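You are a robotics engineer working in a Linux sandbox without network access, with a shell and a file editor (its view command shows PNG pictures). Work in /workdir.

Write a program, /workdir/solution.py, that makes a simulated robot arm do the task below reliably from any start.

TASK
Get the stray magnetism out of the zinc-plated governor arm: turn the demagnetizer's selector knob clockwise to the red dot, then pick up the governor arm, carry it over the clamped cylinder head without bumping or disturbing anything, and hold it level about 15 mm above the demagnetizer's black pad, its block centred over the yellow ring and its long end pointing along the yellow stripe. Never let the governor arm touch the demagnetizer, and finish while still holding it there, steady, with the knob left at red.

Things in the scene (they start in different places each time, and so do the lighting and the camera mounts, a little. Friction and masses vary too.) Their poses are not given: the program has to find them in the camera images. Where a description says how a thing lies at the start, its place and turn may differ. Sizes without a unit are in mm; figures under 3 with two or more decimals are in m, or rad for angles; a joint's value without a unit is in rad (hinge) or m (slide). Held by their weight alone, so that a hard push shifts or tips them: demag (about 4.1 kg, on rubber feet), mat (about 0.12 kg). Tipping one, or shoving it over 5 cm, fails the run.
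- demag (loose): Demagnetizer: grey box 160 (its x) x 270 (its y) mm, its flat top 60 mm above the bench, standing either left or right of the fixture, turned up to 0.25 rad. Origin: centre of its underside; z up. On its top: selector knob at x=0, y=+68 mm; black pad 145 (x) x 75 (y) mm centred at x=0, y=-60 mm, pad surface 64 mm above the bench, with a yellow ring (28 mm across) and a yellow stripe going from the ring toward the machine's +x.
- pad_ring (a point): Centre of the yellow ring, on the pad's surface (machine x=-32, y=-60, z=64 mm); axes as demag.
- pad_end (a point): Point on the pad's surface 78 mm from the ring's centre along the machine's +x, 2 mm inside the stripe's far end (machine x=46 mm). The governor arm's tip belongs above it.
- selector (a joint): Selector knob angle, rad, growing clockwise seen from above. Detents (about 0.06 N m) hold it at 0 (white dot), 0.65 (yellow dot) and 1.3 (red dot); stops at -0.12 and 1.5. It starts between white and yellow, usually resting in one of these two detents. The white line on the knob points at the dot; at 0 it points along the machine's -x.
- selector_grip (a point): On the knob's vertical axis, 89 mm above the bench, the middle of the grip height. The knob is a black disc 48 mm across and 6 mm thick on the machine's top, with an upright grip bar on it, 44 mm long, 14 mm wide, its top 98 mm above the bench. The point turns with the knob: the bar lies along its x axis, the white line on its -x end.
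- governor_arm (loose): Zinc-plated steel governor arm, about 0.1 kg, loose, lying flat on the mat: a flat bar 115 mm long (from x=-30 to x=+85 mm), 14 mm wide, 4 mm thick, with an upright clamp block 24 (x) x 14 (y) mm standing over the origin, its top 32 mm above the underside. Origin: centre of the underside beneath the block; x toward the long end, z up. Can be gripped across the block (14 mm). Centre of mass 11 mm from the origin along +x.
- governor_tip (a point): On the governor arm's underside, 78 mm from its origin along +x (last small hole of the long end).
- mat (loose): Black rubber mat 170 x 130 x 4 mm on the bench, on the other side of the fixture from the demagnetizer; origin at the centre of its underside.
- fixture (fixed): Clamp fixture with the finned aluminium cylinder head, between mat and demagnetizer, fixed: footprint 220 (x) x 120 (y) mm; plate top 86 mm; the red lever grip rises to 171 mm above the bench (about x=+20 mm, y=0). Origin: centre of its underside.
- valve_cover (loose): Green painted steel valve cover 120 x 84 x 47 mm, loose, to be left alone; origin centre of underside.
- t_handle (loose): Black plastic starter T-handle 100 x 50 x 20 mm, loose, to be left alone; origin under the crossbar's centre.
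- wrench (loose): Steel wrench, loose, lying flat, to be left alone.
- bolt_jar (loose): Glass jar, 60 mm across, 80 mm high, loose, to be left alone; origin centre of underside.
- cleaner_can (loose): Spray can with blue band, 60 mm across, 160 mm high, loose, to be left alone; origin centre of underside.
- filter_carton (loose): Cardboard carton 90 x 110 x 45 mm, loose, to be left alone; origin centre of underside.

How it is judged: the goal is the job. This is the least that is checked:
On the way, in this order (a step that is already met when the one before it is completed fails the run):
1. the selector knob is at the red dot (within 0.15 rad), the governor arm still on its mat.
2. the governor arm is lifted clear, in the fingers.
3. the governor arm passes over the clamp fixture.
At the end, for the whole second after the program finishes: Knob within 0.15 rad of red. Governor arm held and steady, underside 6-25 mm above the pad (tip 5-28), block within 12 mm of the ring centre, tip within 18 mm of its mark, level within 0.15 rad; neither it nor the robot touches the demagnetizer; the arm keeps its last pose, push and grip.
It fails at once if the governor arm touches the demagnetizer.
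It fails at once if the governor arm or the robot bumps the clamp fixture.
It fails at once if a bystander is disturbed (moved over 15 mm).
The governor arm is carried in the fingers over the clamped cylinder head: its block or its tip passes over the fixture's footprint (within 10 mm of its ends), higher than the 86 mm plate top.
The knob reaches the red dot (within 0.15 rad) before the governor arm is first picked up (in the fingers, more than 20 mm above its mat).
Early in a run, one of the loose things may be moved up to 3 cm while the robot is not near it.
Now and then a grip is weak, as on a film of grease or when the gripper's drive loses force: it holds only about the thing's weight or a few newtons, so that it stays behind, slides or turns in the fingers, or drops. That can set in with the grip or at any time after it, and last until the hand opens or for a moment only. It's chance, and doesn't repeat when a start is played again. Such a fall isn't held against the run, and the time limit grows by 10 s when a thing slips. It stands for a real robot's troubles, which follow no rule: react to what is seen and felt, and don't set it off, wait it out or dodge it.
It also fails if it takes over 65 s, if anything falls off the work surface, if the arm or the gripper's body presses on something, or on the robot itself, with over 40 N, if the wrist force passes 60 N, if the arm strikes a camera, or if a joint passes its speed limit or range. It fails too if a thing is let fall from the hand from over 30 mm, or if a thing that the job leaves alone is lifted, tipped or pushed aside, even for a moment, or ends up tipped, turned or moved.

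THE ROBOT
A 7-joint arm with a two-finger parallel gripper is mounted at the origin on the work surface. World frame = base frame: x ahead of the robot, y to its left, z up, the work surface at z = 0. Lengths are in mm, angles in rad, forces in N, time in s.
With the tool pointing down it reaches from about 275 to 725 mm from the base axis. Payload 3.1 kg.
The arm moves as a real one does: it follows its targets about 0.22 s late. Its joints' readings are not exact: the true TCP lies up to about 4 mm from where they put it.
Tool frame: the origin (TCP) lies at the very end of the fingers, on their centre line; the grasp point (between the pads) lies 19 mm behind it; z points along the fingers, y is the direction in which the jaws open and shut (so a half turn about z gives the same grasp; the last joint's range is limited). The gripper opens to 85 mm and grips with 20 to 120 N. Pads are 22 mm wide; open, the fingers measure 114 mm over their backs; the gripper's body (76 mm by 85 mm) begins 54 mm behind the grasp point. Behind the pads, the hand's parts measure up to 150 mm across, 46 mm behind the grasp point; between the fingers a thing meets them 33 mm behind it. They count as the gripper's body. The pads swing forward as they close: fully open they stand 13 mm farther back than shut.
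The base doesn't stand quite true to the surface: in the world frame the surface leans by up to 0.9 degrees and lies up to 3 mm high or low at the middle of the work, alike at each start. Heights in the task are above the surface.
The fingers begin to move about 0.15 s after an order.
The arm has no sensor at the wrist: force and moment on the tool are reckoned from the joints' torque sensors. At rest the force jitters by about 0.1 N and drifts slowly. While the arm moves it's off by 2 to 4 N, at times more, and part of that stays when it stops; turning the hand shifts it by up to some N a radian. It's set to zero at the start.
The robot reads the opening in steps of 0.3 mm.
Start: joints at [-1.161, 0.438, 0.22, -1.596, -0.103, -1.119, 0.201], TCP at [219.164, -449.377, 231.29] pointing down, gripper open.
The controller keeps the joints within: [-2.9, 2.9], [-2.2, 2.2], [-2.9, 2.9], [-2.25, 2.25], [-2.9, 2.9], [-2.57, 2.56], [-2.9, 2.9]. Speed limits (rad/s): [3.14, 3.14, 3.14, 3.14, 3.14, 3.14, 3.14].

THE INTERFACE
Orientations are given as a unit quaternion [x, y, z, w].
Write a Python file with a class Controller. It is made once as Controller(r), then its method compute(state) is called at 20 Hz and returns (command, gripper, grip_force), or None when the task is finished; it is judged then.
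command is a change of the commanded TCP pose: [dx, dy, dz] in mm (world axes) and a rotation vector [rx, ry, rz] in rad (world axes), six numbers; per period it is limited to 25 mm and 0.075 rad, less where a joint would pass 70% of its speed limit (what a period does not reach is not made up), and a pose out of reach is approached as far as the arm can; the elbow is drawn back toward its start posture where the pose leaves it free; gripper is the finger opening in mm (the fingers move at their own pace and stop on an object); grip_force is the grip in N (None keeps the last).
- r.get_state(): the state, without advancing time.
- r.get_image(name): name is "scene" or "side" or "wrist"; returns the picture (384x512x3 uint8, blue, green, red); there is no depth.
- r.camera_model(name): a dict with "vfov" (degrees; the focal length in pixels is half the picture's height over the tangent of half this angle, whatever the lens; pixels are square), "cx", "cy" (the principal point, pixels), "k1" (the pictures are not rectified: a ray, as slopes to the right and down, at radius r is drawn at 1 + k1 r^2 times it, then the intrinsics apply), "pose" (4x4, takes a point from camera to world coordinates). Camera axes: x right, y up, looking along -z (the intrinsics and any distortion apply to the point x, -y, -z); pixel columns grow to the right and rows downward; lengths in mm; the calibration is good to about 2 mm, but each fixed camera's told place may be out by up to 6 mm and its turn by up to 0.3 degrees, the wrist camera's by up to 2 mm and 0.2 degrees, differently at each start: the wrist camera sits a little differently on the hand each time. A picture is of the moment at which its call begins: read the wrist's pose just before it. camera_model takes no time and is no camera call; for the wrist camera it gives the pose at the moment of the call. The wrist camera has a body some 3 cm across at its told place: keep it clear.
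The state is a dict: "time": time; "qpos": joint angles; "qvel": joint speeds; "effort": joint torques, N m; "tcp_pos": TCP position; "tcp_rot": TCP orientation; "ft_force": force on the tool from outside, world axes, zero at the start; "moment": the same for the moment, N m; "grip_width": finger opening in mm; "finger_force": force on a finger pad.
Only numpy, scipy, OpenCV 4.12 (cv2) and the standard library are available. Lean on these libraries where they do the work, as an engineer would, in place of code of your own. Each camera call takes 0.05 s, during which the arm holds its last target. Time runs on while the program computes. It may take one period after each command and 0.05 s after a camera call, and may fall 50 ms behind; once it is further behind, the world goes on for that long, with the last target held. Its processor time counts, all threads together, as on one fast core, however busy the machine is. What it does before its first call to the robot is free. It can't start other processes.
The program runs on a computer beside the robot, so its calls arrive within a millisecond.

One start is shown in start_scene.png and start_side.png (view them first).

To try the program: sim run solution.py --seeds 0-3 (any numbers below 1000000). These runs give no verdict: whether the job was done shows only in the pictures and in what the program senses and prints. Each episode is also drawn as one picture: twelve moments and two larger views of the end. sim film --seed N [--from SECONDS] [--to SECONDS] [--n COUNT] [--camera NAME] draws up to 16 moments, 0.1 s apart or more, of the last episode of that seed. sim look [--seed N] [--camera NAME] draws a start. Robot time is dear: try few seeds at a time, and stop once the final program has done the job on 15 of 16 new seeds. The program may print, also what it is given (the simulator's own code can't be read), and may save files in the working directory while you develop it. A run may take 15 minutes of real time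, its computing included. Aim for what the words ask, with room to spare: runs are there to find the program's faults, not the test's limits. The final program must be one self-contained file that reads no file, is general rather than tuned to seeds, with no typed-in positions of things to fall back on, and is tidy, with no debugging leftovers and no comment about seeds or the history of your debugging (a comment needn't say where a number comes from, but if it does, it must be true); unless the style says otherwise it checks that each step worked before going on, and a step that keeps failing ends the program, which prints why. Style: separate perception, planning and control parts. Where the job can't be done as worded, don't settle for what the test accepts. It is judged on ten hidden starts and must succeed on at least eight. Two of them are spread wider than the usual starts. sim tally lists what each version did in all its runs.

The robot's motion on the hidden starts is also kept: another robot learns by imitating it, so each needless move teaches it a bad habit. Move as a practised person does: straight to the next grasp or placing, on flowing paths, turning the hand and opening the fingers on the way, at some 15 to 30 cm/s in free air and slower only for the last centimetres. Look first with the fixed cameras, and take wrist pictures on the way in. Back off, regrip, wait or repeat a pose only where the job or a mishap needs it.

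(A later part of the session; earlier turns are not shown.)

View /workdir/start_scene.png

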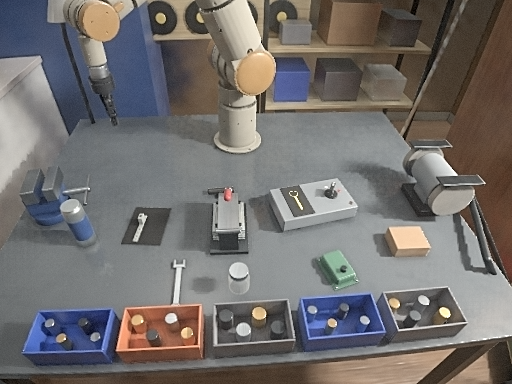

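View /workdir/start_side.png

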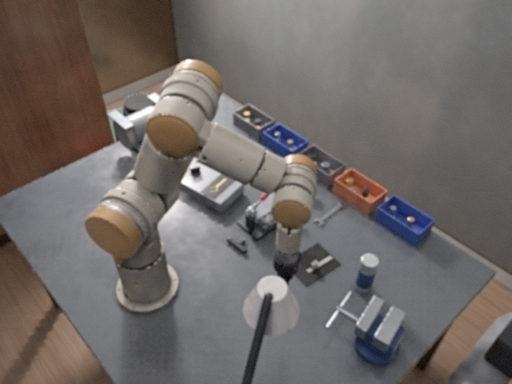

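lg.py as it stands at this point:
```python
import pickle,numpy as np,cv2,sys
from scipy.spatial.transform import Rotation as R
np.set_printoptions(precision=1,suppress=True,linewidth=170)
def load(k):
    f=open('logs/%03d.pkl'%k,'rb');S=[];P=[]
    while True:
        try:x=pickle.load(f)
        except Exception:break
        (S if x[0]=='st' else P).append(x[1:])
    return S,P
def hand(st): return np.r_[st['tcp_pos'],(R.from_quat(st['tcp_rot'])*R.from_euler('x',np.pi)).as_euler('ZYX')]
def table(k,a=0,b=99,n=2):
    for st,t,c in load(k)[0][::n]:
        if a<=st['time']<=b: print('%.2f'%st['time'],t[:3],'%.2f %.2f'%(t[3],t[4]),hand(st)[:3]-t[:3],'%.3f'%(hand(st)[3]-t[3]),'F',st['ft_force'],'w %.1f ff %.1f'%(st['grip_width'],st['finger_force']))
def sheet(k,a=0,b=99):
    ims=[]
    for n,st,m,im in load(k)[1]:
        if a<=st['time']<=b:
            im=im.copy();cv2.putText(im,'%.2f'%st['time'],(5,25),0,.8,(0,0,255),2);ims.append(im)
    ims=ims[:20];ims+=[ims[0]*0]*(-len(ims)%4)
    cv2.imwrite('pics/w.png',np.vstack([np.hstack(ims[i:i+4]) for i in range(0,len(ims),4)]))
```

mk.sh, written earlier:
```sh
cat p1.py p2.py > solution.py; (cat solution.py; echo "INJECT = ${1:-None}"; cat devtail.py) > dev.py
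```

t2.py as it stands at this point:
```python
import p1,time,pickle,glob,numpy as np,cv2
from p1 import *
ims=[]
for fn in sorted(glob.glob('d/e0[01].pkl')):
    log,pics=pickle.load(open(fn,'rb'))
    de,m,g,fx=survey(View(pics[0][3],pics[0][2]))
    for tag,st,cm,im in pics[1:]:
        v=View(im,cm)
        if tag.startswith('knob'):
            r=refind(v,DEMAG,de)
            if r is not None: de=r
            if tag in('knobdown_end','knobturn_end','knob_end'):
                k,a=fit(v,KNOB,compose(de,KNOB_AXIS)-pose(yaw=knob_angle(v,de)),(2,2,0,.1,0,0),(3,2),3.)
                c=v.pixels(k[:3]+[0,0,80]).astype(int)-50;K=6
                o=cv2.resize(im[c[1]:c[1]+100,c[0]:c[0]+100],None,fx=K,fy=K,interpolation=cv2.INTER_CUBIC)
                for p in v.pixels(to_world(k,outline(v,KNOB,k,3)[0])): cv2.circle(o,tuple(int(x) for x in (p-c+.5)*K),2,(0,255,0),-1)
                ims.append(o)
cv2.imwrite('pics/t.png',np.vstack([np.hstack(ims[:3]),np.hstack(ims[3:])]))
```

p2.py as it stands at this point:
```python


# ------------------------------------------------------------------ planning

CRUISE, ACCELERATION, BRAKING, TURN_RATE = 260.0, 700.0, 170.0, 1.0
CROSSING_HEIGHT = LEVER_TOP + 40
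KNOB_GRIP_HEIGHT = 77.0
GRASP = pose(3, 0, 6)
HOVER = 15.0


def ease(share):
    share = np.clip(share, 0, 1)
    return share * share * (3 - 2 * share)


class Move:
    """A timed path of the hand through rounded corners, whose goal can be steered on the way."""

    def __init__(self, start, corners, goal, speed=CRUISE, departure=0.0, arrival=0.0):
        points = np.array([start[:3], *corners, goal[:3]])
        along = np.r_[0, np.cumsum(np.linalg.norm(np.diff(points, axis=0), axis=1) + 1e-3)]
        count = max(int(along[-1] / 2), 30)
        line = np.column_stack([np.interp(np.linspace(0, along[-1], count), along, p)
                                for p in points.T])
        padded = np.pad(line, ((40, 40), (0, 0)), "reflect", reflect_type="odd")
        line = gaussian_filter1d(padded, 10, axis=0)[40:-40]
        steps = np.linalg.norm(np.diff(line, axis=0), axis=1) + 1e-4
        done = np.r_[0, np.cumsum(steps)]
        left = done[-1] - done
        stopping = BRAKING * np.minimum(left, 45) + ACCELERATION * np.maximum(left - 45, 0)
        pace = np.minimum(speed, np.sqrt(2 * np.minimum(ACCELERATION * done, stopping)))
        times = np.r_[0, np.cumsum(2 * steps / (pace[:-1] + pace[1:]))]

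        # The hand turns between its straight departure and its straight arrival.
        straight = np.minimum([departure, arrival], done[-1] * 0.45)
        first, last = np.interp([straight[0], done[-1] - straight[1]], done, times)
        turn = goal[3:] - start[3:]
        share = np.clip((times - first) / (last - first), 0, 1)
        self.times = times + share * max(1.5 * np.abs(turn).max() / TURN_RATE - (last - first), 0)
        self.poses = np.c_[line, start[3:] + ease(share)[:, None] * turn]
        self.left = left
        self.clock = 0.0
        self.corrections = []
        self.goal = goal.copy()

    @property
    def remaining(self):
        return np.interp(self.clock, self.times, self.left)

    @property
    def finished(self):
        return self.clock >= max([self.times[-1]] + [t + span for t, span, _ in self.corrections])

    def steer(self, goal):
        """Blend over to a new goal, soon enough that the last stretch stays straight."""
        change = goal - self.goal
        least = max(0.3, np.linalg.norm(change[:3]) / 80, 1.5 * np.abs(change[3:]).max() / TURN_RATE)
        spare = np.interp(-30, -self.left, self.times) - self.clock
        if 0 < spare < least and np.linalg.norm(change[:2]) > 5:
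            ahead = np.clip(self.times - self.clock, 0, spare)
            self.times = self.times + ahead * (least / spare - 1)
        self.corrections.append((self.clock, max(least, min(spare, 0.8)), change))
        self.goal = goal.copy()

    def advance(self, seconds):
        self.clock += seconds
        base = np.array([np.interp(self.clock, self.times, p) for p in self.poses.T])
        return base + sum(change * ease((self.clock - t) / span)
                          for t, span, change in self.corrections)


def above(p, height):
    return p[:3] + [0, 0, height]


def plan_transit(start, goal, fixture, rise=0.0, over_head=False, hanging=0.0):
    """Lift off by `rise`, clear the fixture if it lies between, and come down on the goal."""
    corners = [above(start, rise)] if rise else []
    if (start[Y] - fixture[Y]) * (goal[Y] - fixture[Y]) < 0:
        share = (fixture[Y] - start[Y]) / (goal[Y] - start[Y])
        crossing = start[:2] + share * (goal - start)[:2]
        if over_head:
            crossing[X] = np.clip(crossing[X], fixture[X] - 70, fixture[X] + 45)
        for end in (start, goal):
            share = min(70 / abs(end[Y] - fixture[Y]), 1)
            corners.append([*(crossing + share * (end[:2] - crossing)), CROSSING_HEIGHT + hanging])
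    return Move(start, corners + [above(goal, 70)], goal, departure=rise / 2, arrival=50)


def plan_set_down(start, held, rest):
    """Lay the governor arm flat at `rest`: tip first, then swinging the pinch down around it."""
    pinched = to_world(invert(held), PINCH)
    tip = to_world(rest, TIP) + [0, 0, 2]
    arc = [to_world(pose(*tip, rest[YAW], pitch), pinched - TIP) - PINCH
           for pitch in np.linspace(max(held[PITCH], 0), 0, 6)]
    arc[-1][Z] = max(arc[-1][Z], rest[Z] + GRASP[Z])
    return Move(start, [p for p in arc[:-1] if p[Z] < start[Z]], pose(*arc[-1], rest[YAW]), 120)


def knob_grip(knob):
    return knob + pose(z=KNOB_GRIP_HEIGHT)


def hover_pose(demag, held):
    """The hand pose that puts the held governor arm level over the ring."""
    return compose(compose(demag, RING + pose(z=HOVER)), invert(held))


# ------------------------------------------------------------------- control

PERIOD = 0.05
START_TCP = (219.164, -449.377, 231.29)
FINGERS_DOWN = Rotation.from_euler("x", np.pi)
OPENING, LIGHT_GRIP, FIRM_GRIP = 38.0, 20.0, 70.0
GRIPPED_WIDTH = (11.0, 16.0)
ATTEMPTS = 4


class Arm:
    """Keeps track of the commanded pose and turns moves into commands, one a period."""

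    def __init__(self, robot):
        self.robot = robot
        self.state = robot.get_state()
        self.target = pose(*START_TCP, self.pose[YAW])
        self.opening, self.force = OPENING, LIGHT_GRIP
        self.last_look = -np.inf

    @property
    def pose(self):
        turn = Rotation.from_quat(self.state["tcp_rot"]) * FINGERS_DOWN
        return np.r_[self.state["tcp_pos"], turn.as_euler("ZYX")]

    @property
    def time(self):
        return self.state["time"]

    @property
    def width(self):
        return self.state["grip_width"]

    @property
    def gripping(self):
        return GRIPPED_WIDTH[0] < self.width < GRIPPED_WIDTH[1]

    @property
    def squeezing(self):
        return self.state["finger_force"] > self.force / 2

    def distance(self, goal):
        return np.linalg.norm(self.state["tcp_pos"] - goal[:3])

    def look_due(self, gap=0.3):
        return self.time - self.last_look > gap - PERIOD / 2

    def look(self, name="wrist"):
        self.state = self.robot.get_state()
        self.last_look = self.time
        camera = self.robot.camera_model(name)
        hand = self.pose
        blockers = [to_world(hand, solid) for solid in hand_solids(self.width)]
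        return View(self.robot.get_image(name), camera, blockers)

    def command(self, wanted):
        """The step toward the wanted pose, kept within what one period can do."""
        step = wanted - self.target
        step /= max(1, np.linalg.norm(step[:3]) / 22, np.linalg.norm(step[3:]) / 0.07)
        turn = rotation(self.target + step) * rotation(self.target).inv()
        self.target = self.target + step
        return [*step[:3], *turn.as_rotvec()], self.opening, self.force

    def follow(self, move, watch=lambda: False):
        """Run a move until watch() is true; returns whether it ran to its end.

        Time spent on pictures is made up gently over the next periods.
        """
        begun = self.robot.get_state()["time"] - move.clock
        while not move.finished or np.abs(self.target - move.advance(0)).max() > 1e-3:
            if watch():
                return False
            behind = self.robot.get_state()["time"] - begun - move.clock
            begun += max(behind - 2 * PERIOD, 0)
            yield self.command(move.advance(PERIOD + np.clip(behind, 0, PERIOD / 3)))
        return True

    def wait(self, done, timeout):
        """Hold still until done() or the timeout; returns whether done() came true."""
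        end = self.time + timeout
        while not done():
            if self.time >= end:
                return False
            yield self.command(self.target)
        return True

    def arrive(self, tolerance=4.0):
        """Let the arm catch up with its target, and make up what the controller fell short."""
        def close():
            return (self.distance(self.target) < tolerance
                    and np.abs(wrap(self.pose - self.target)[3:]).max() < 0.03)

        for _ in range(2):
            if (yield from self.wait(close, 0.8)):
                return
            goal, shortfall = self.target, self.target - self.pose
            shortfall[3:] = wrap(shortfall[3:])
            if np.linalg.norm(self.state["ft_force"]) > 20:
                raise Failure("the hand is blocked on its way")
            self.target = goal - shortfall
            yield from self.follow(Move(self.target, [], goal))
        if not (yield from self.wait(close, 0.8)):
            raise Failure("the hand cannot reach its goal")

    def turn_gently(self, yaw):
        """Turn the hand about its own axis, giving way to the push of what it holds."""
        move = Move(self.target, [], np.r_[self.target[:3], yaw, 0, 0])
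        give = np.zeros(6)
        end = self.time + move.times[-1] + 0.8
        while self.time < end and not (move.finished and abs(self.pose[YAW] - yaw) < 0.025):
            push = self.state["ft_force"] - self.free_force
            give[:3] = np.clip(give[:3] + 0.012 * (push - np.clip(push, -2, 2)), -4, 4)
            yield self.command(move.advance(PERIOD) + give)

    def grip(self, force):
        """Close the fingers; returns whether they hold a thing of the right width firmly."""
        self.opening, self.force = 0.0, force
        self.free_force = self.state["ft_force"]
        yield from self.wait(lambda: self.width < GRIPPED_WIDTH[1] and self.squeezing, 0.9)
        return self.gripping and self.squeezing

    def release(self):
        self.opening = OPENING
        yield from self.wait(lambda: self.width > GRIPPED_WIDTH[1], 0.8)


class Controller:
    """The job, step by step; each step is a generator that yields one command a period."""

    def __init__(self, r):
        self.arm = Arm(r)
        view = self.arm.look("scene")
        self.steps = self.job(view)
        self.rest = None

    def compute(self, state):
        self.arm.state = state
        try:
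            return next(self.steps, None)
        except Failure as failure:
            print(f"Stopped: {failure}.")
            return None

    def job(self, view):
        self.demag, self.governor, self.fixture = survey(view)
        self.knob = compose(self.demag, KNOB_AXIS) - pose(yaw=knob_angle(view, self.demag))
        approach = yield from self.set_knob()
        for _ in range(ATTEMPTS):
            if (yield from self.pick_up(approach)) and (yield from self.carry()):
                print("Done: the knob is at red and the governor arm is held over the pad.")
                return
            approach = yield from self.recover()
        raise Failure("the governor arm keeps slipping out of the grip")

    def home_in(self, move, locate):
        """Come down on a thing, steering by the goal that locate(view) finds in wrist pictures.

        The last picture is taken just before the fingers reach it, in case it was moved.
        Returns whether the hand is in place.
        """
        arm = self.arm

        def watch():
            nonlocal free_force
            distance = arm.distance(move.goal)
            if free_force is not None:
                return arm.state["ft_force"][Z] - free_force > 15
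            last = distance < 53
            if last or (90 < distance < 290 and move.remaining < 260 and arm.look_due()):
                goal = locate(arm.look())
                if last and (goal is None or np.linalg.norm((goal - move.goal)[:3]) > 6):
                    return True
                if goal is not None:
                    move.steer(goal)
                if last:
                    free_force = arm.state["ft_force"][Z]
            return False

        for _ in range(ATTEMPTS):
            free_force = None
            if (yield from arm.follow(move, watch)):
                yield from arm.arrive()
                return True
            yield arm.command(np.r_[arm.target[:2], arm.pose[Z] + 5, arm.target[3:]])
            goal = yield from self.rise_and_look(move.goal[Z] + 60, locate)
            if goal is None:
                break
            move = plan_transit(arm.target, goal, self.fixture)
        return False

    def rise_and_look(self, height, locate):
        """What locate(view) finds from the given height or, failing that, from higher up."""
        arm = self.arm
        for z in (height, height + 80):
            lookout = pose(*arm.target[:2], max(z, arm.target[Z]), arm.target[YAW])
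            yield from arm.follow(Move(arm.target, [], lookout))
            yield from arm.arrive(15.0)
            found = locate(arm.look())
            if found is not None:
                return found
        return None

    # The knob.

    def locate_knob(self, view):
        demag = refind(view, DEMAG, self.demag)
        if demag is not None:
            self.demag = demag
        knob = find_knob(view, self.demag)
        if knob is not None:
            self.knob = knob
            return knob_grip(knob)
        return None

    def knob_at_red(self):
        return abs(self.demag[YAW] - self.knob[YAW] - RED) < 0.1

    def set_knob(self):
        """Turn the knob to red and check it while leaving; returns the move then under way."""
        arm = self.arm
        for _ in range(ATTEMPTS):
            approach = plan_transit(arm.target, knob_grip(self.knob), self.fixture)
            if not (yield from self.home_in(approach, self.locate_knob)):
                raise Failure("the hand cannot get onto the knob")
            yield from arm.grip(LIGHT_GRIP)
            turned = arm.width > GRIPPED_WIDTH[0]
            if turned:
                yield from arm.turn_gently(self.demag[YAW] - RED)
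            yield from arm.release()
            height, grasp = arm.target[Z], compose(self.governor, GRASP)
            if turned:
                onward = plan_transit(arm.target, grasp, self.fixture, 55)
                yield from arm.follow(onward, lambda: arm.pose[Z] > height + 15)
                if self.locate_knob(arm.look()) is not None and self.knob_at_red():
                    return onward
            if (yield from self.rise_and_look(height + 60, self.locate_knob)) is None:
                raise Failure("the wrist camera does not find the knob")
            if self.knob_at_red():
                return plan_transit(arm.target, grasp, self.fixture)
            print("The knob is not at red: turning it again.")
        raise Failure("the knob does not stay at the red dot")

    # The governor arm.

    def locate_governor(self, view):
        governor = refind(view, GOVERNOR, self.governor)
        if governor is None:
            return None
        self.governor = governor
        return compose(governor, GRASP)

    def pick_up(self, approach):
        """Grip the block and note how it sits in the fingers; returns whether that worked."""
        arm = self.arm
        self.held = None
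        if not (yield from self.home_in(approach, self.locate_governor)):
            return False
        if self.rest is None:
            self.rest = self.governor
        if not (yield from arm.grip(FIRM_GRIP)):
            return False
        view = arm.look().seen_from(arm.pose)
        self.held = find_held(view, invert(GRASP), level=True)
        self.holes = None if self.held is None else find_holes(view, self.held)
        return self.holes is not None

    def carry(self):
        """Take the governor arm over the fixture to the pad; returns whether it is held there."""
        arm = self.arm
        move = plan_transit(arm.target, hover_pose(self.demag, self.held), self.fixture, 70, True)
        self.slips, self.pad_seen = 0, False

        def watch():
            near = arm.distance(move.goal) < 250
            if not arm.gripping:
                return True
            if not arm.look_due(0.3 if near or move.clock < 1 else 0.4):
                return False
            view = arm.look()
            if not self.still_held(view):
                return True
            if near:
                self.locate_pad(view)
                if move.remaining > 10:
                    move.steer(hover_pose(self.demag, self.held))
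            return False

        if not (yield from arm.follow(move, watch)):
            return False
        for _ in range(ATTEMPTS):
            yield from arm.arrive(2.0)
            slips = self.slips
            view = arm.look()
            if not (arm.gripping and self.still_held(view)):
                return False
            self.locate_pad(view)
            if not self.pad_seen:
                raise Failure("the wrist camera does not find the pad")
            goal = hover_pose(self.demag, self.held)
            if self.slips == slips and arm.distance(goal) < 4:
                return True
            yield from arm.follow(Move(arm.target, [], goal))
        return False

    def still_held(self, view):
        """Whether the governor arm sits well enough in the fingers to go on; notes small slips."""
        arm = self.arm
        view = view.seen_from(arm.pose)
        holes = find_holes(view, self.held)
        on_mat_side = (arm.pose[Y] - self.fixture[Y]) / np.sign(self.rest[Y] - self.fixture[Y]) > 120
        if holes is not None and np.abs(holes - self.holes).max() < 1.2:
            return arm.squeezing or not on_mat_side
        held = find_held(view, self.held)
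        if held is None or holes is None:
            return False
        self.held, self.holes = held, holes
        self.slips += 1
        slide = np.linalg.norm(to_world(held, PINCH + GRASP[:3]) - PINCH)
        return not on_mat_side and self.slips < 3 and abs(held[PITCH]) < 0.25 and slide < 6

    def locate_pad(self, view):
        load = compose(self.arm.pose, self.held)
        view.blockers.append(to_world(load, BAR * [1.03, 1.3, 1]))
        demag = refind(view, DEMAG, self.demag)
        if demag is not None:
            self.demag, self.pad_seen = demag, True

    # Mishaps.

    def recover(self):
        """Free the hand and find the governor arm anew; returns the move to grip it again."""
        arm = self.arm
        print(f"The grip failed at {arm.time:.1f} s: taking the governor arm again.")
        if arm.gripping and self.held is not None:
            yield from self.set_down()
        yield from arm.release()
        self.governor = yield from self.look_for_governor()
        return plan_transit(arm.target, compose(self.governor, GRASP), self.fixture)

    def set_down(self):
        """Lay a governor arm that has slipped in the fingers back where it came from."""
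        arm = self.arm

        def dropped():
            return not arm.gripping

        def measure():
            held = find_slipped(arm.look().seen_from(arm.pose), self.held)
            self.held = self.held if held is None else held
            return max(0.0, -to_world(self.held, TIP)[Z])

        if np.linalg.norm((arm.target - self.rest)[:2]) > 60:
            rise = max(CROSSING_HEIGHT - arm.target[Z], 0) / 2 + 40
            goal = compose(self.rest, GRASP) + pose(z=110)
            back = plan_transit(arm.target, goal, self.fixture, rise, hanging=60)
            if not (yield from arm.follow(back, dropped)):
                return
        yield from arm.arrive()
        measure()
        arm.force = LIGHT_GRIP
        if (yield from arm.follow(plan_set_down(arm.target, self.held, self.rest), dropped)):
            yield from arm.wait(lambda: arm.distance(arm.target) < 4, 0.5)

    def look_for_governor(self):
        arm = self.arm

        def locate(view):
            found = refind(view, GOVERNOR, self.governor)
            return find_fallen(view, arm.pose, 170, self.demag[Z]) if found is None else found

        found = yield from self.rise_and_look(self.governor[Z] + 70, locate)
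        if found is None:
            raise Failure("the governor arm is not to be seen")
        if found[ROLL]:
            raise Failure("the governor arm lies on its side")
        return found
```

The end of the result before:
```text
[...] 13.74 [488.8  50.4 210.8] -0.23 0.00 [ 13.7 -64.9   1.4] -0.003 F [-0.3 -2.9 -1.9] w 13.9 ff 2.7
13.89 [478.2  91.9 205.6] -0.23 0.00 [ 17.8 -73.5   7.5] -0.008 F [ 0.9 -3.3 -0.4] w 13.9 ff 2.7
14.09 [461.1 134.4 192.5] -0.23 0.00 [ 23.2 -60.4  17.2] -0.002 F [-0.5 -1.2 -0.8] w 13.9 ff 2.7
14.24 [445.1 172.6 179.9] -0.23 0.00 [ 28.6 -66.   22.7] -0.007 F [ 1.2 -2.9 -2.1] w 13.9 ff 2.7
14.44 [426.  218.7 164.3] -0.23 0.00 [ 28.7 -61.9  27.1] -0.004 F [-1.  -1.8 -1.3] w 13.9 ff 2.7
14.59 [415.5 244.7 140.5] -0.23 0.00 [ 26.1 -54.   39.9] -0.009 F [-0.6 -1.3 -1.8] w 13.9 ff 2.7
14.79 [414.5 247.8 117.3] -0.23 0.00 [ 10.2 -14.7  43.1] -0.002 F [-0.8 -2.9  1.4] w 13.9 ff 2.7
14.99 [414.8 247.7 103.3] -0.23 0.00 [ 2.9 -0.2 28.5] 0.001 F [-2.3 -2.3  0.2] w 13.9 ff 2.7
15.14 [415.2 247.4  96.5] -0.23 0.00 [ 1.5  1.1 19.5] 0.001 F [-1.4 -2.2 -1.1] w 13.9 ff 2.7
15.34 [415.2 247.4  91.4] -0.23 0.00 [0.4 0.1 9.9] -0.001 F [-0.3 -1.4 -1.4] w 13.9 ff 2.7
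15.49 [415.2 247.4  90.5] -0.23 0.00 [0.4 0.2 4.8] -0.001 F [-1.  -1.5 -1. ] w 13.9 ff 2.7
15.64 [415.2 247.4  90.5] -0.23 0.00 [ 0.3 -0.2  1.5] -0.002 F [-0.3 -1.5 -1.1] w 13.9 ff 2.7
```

```bash
cd /workdir; cat > t6.py <<'E'
exec(open('solution.py').read())
from lg import *
np.set_printoptions(precision=2)
ims=[]
for k in map(int,sys.argv[1:]):
    S,P=load(k);de,g,fx=survey(View(P[0][3],P[0][2]));print(k)
    for n,st,m,im in P[1:]:
        h=hand(st);v=View(im,m,[to_world(h,b) for b in hand_solids(st['grip_width'])])
        if st['grip_width']<15: v.blockers.append(to_world(compose(h,invert(GRASP)),BAR*[1.03,1.3,1]))
        r=refind(v,DEMAG,de)
        if r is not None:
            de=r;print('  %.2f'%st['time'],h[:4],r[:4],'%.2f'%fit(v,DEMAG,de,STANDING)[1],st['grip_width'])
            if st['grip_width']<15 and h[2]<150:
                pts=to_world(de,outline(v,DEMAG,de,4)[0]);o=cv2.resize(im[:300,:350],None,fx=2,fy=2,interpolation=cv2.INTER_CUBIC)
                for p in v.pixels(pts[v.shows(pts)]): cv2.circle(o,tuple(int(x) for x in (p+.5)*2),1,(0,255,0),-1)
                ims.append(o)
ims=ims[:6];ims+=[ims[0]*0]*(-len(ims)%3)
cv2.imwrite('pics/t.png',np.vstack([np.hstack(ims[i:i+3]) for i in range(0,len(ims),3)]))
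E
python3 t6.py 8 1 2 4; python3 -c "
from lg import *
sheet(9,10.4)"
```

View /workdir/pics/t.png

View /workdir/pics/w.png

```text
8
  3.04 [416.84 125.97 201.69  -0.93] [481.27 286.88   0.99  -0.23] 0.67 37.99
  3.34 [440.19 193.72 186.66  -0.91] [481.29 287.18   0.21  -0.22] 0.85 37.99
  3.64 [464.84 265.68 170.01  -0.89] [481.94 286.71   0.99  -0.22] 0.76 37.99
  4.09 [490.06 347.89 125.96  -0.88] [456.68 298.2    0.7   -0.22] 0.78 37.99
  4.69 [497.39 352.97 134.29  -0.89] [456.68 298.13   0.78  -0.22] 0.81 37.99
  5.24 [477.58 363.84 129.94  -0.89] [457.01 298.25   1.04  -0.22] 0.77 37.99
  8.09 [470.75 363.64 102.11  -1.52] [455.5  298.23   0.6   -0.23] 0.75 37.99
  14.29 [468.71 120.19 199.5   -0.24] [455.73 299.54   0.29  -0.22] 0.76 13.92
  14.89 [420.49 243.63 146.06  -0.23] [456.84 298.81   6.19  -0.23] 0.82 13.92
  15.19 [416.28 248.16 111.24  -0.23] [457.16 300.14   1.79  -0.22] 0.83 13.92
  15.64 [415.52 247.27  92.03  -0.23] [456.64 299.45   4.09  -0.22] 0.83 13.92
1
  2.79 [382.67  66.81 199.19  -0.62] [454.28 235.02   4.38  -0.08] 0.67 37.99
  3.09 [406.16 135.47 185.28  -0.54] [479.1  232.24   4.44  -0.08] 0.72 37.99
  3.39 [432.15 207.   171.8   -0.48] [480.85 231.89   6.19  -0.07] 0.64 37.99
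  3.69 [469.68 275.36 152.82  -0.45] [481.27 231.98   3.76  -0.08] 0.84 37.99
  6.94 [484.78 298.49 105.92  -1.38] [479.9  231.59   3.04  -0.08] 0.77 37.99
  13.44 [445.85 123.48 177.37  -0.1 ] [479.57 232.47   4.53  -0.08] 0.64 12.47
  13.74 [450.29 173.65 134.93  -0.08] [479.92 231.82   6.99  -0.08] 0.74 12.47
  14.04 [447.92 175.99 101.64  -0.08] [480.07 232.87   4.07  -0.08] 0.93 12.47
  14.34 [446.68 175.26  91.56  -0.08] [481.36 232.64   4.49  -0.07] 0.68 12.47
2
  1.29 [ 270.84 -387.02  208.86   -0.98] [ 425.55 -286.21    2.18    0.17] 0.79 37.99
  1.59 [ 298.94 -353.78  196.67   -0.76] [ 425.83 -286.78    2.66    0.17] 0.78 37.99
  1.89 [ 330.16 -318.05  184.45   -0.47] [ 426.46 -287.14    2.9     0.17] 0.82 37.99
  2.19 [ 362.81 -283.56  175.52   -0.18] [ 426.87 -287.45    3.27    0.17] 0.86 37.99
  2.49 [ 393.78 -247.86  160.57    0.03] [ 427.44 -287.51    4.24    0.17] 0.95 37.99
  2.79 [ 415.07 -222.84  129.17    0.12] [ 427.91 -287.9     4.41    0.17] 0.90 37.99
  6.54 [ 413.75 -218.53   98.37   -1.13] [ 427.85 -289.58    3.9     0.17] 0.69 37.99
  8.59 [ 419.15 -219.99  161.87    0.1 ] [ 413.88 -295.81    4.49    0.17] 0.95 37.99
  14.74 [ 408.07 -111.12  203.      0.24] [ 415.42 -295.52    5.87    0.17] 0.98 12.47
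  15.09 [ 404.91 -199.55  188.82    0.2 ] [ 414.02 -295.46    4.97    0.17] 0.98 12.47
  15.39 [ 403.19 -275.43  176.53    0.18] [ 413.1  -295.15    4.61    0.17] 0.95 12.47
  15.69 [ 398.07 -342.71  151.36    0.17] [ 412.62 -294.9     4.47    0.17] 0.83 12.47
  15.99 [ 397.18 -357.89  109.07    0.17] [ 412.85 -294.81    5.15    0.17] 0.82 12.47
  16.39 [ 394.49 -359.34   90.79    0.17] [ 412.87 -294.57    4.6     0.17] 0.84 12.47
4
  3.34 [467.29 190.64 199.28  -0.96] [565.19 334.36  -0.67  -0.21] 0.87 37.99
  3.64 [493.52 257.63 184.61  -0.94] [566.2  333.8   -0.28  -0.2 ] 0.85 37.99
  3.94 [521.33 329.17 168.66  -0.92] [567.33 333.46  -0.08  -0.2 ] 0.86 37.99
  4.24 [550.47 392.52 149.28  -0.91] [568.22 333.39  -0.34  -0.2 ] 0.88 37.99
  7.09 [578.58 401.41  99.47  -1.5 ] [567.28 333.21  -0.12  -0.2 ] 0.72 37.99
  8.24 [580.42 399.71 156.83  -0.9 ] [568.34 333.4    0.26  -0.2 ] 0.91 37.99
  14.29 [528.67 100.52 214.32  -0.11] [564.69 334.62  -1.12  -0.21] 0.82 12.76
  14.59 [526.94 171.23 198.52  -0.17] [565.74 334.09  -0.31  -0.21] 0.85 12.76
  14.89 [527.86 243.8  170.25  -0.2 ] [566.78 334.3   -0.38  -0.21] 0.82 12.76
  15.19 [527.56 281.23 120.14  -0.21] [567.37 334.19   0.89  -0.2 ] 0.91 12.76
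  15.69 [526.32 281.51  86.46  -0.21] [567.36 334.4    0.7   -0.2 ] 0.95 12.76
```

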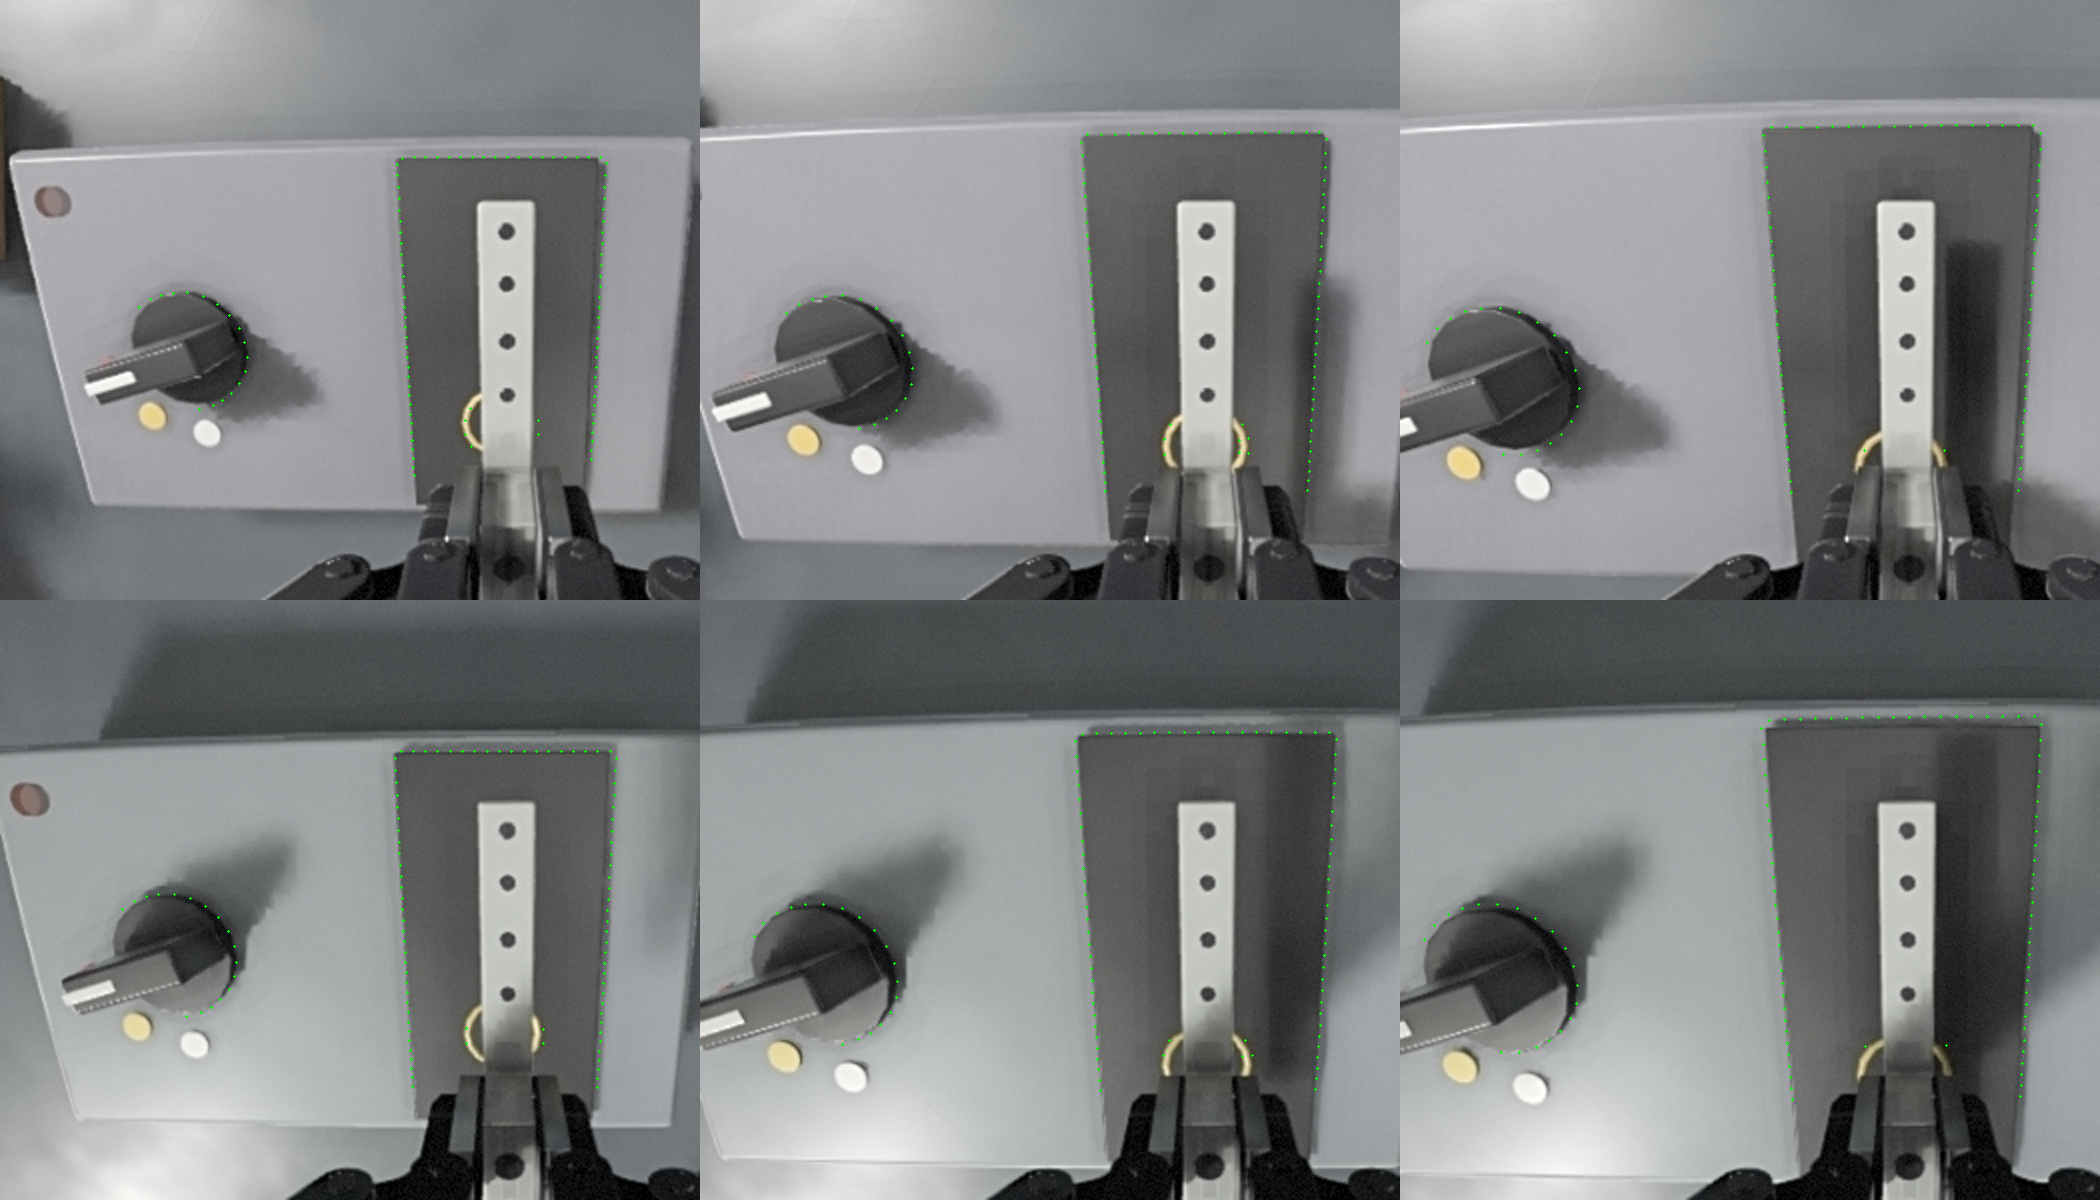

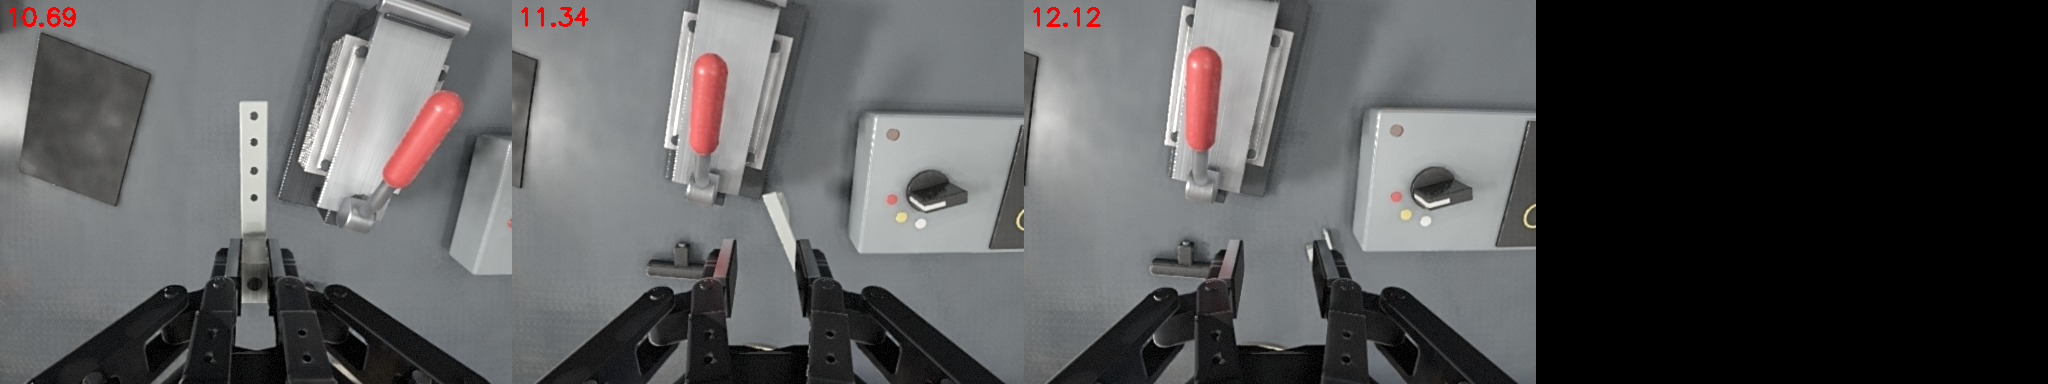

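```bash
cd /workdir; python3 - <<'E'
s=open('p2.py').read()
s=s.replace('''        demag = refind(view, DEMAG, self.demag)
        if demag is not None:
            self.demag = demag
        knob = find_knob''','''        self.locate_demag(view)
        knob = find_knob''')
s=s.replace('''    def locate_knob(self, view):''','''    def locate_demag(self, view):
        """Update the demagnetizer's pose; shadows blur its height, so that is a median."""
        demag = refind(view, DEMAG, self.demag)
        if demag is not None:
            self.demag_heights.append(demag[Z])
            self.demag = np.r_[demag[:2], np.median(self.demag_heights), demag[3:]]
        return demag is not None

    def locate_knob(self, view):''')
s=s.replace('''        demag = refind(view, DEMAG, self.demag)
        if demag is not None:
            self.demag, self.pad_seen = demag, True
''','''        self.pad_seen |= self.locate_demag(view)
''')
s=s.replace("        self.rest = None\n","        self.demag_heights = []\n        self.rest = None\n")
open('p2.py','w').write(s)
E
sh mk.sh; sim run dev.py --seeds 10-21 | grep -v drawn
```

```text
seed 10: ran (18.11 s, 0.56 s of it while the program computed)
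  peaks (forces smoothed over 0.04 s; joint_speed as a share of its limit): {'wrist_N': 39.78, 'joint_speed': 0.29}
  printed:
    log 10
      knob 1.310 [ 479.589 -230.948    2.183]
      t 8.63 [493.607 283.171  12.127] [-3.633  0.736 -4.495  0.003  0.055 -0.   ] (np.float64(0.9772727272727273), np.float64(0.48816615716884826)) 13.92 5.66128134727478
      carry False minq 0.98 maxshift 0.49 held [-3.473  0.995 -6.075 -0.002  0.   ] rel [133.199 635.42  -60.125  -0.608   0.002   0.001]
    The grip failed at 8.6 s: taking the governor arm again.
      set down 10.11 [ -5.352   0.791 -18.422  -0.005   0.12    0.   ] [495.211 283.052  32.522  -0.43   -0.006   0.003] 12.76
      found 11.16 [492.089 285.153   5.53   -0.434   0.      0.   ]
      carry True minq 0.93 maxshift 0.49 held [-3.317  0.995 -6.055 -0.002  0.   ] rel [-0.074 -0.179 16.549  0.001 -0.    -0.   ]
    Done: the knob is at red and the governor arm is held over the pad.
seed 11: ran (18.24 s, 0.24 s of it while the program computed)
  peaks (forces smoothed over 0.04 s; joint_speed as a share of its limit): {'wrist_N': 6.96, 'joint_speed': 0.4}
  printed:
    log 11
      knob 1.297 [520.977 345.65    2.14 ]
      carry True minq 0.93 maxshift 0.45 held [-1.561 -0.64  -3.671 -0.     0.   ] rel [ 0.195 -0.39  16.649 -0.001 -0.     0.   ]
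    Done: the knob is at red and the governor arm is held over the pad.
seed 12: ran (15.03 s, 0.23 s of it while the program computed)
  peaks (forces smoothed over 0.04 s; joint_speed as a share of its limit): {'wrist_N': 12.34, 'joint_speed': 0.25}
  printed:
    log 12
      knob 1.309 [ 540.117 -199.042    4.368]
      carry True minq 0.93 maxshift 0.39 held [-3.151  0.036 -5.655  0.     0.   ] rel [ 0.23   0.233 16.867 -0.    -0.     0.   ]
    Done: the knob is at red and the governor arm is held over the pad.
seed 13: ran (14.73 s, 0.23 s of it while the program computed)
  peaks (forces smoothed over 0.04 s; joint_speed as a share of its limit): {'wrist_N': 12.63, 'joint_speed': 0.25}
  printed:
    log 13
      knob 1.312 [ 554.219 -142.978    3.709]
      carry True minq 0.95 maxshift 0.35 held [-3.359 -1.124 -6.118  0.003  0.   ] rel [ 0.294  0.282 16.695 -0.002 -0.     0.   ]
    Done: the knob is at red and the governor arm is held over the pad.
seed 14: ran (15.68 s, 0.23 s of it while the program computed)
  peaks (forces smoothed over 0.04 s; joint_speed as a share of its limit): {'wrist_N': 13.21, 'joint_speed': 0.26}
  printed:
    log 14
      knob 1.298 [ 597.663 -226.073    3.494]
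      carry True minq 0.89 maxshift 0.48 held [-3.166 -0.608 -6.113  0.003  0.   ] rel [ 0.448 -0.469 16.535 -0.001  0.    -0.   ]
    Done: the knob is at red and the governor arm is held over the pad.
seed 15: ran (17.14 s, 0.24 s of it while the program computed)
  peaks (forces smoothed over 0.04 s; joint_speed as a share of its limit): {'wrist_N': 10.92, 'joint_speed': 0.36}
  printed:
    log 15
      knob 1.298 [511.185 359.869   3.412]
      carry True minq 0.91 maxshift 0.28 held [-2.658  1.714 -4.776 -0.003  0.   ] rel [-0.455  0.742 16.97  -0.002 -0.    -0.   ]
    Done: the knob is at red and the governor arm is held over the pad.
seed 16: ran (14.23 s, 0.23 s of it while the program computed)
  peaks (forces smoothed over 0.04 s; joint_speed as a share of its limit): {'wrist_N': 12.98, 'joint_speed': 0.24}
  printed:
    log 16
      knob 1.323 [ 462.616 -175.1      3.72 ]
      carry True minq 0.95 maxshift 0.32 held [-3.241  0.151 -6.119  0.001  0.   ] rel [ 0.946  0.758 16.338  0.002 -0.    -0.   ]
    Done: the knob is at red and the governor arm is held over the pad.
seed 17: ran (16.52 s, 0.23 s of it while the program computed)
  peaks (forces smoothed over 0.04 s; joint_speed as a share of its limit): {'wrist_N': 10.68, 'joint_speed': 0.42}
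  printed:
    log 17
      knob 1.306 [409.08  299.392   3.496]
      carry True minq 0.98 maxshift 0.24 held [-2.561  0.279 -6.082  0.001  0.   ] rel [-0.112 -1.652 16.819 -0.007 -0.001 -0.001]
    Done: the knob is at red and the governor arm is held over the pad.
seed 18: ran (17.03 s, 0.23 s of it while the program computed)
  peaks (forces smoothed over 0.04 s; joint_speed as a share of its limit): {'wrist_N': 7.75, 'joint_speed': 0.39}
  printed:
    log 18
      knob 1.296 [587.637 322.394   3.371]
      carry True minq 0.89 maxshift 0.50 held [-2.445 -0.395 -5.302  0.003  0.   ] rel [ 0.304 -0.04  16.586 -0.002 -0.    -0.   ]
    Done: the knob is at red and the governor arm is held over the pad.
seed 19: ran (16.94 s, 0.24 s of it while the program computed)
  peaks (forces smoothed over 0.04 s; joint_speed as a share of its limit): {'wrist_N': 11.4, 'joint_speed': 0.42}
  printed:
    log 19
      knob 1.303 [373.533 388.713   2.087]
      carry True minq 0.91 maxshift 0.48 held [-3.193  0.869 -4.502  0.001  0.   ] rel [-0.85   1.528 16.56   0.004 -0.    -0.001]
    Done: the knob is at red and the governor arm is held over the pad.
seed 20: ran (16.09 s, 0.24 s of it while the program computed)
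  peaks (forces smoothed over 0.04 s; joint_speed as a share of its limit): {'wrist_N': 9.51, 'joint_speed': 0.38}
  printed:
    log 20
      knob 1.283 [438.152 210.233   2.627]
      carry True minq 0.95 maxshift 0.46 held [-2.639 -0.052 -6.405  0.003  0.   ] rel [-0.017 -0.81  16.633 -0.    -0.    -0.001]
    Done: the knob is at red and the governor arm is held over the pad.
seed 21: ran (15.55 s, 0.25 s of it while the program computed)
  peaks (forces smoothed over 0.04 s; joint_speed as a share of its limit): {'wrist_N': 12.23, 'joint_speed': 0.27}
  printed:
    log 21
      knob 1.328 [ 496.307 -320.193    3.794]
      carry True minq 0.95 maxshift 0.32 held [-3.614 -0.383 -6.114  0.003  0.   ] rel [ 0.081 -0.023 16.075  0.001 -0.001  0.   ]
    Done: the knob is at red and the governor arm is held over the pad.
12 run
```

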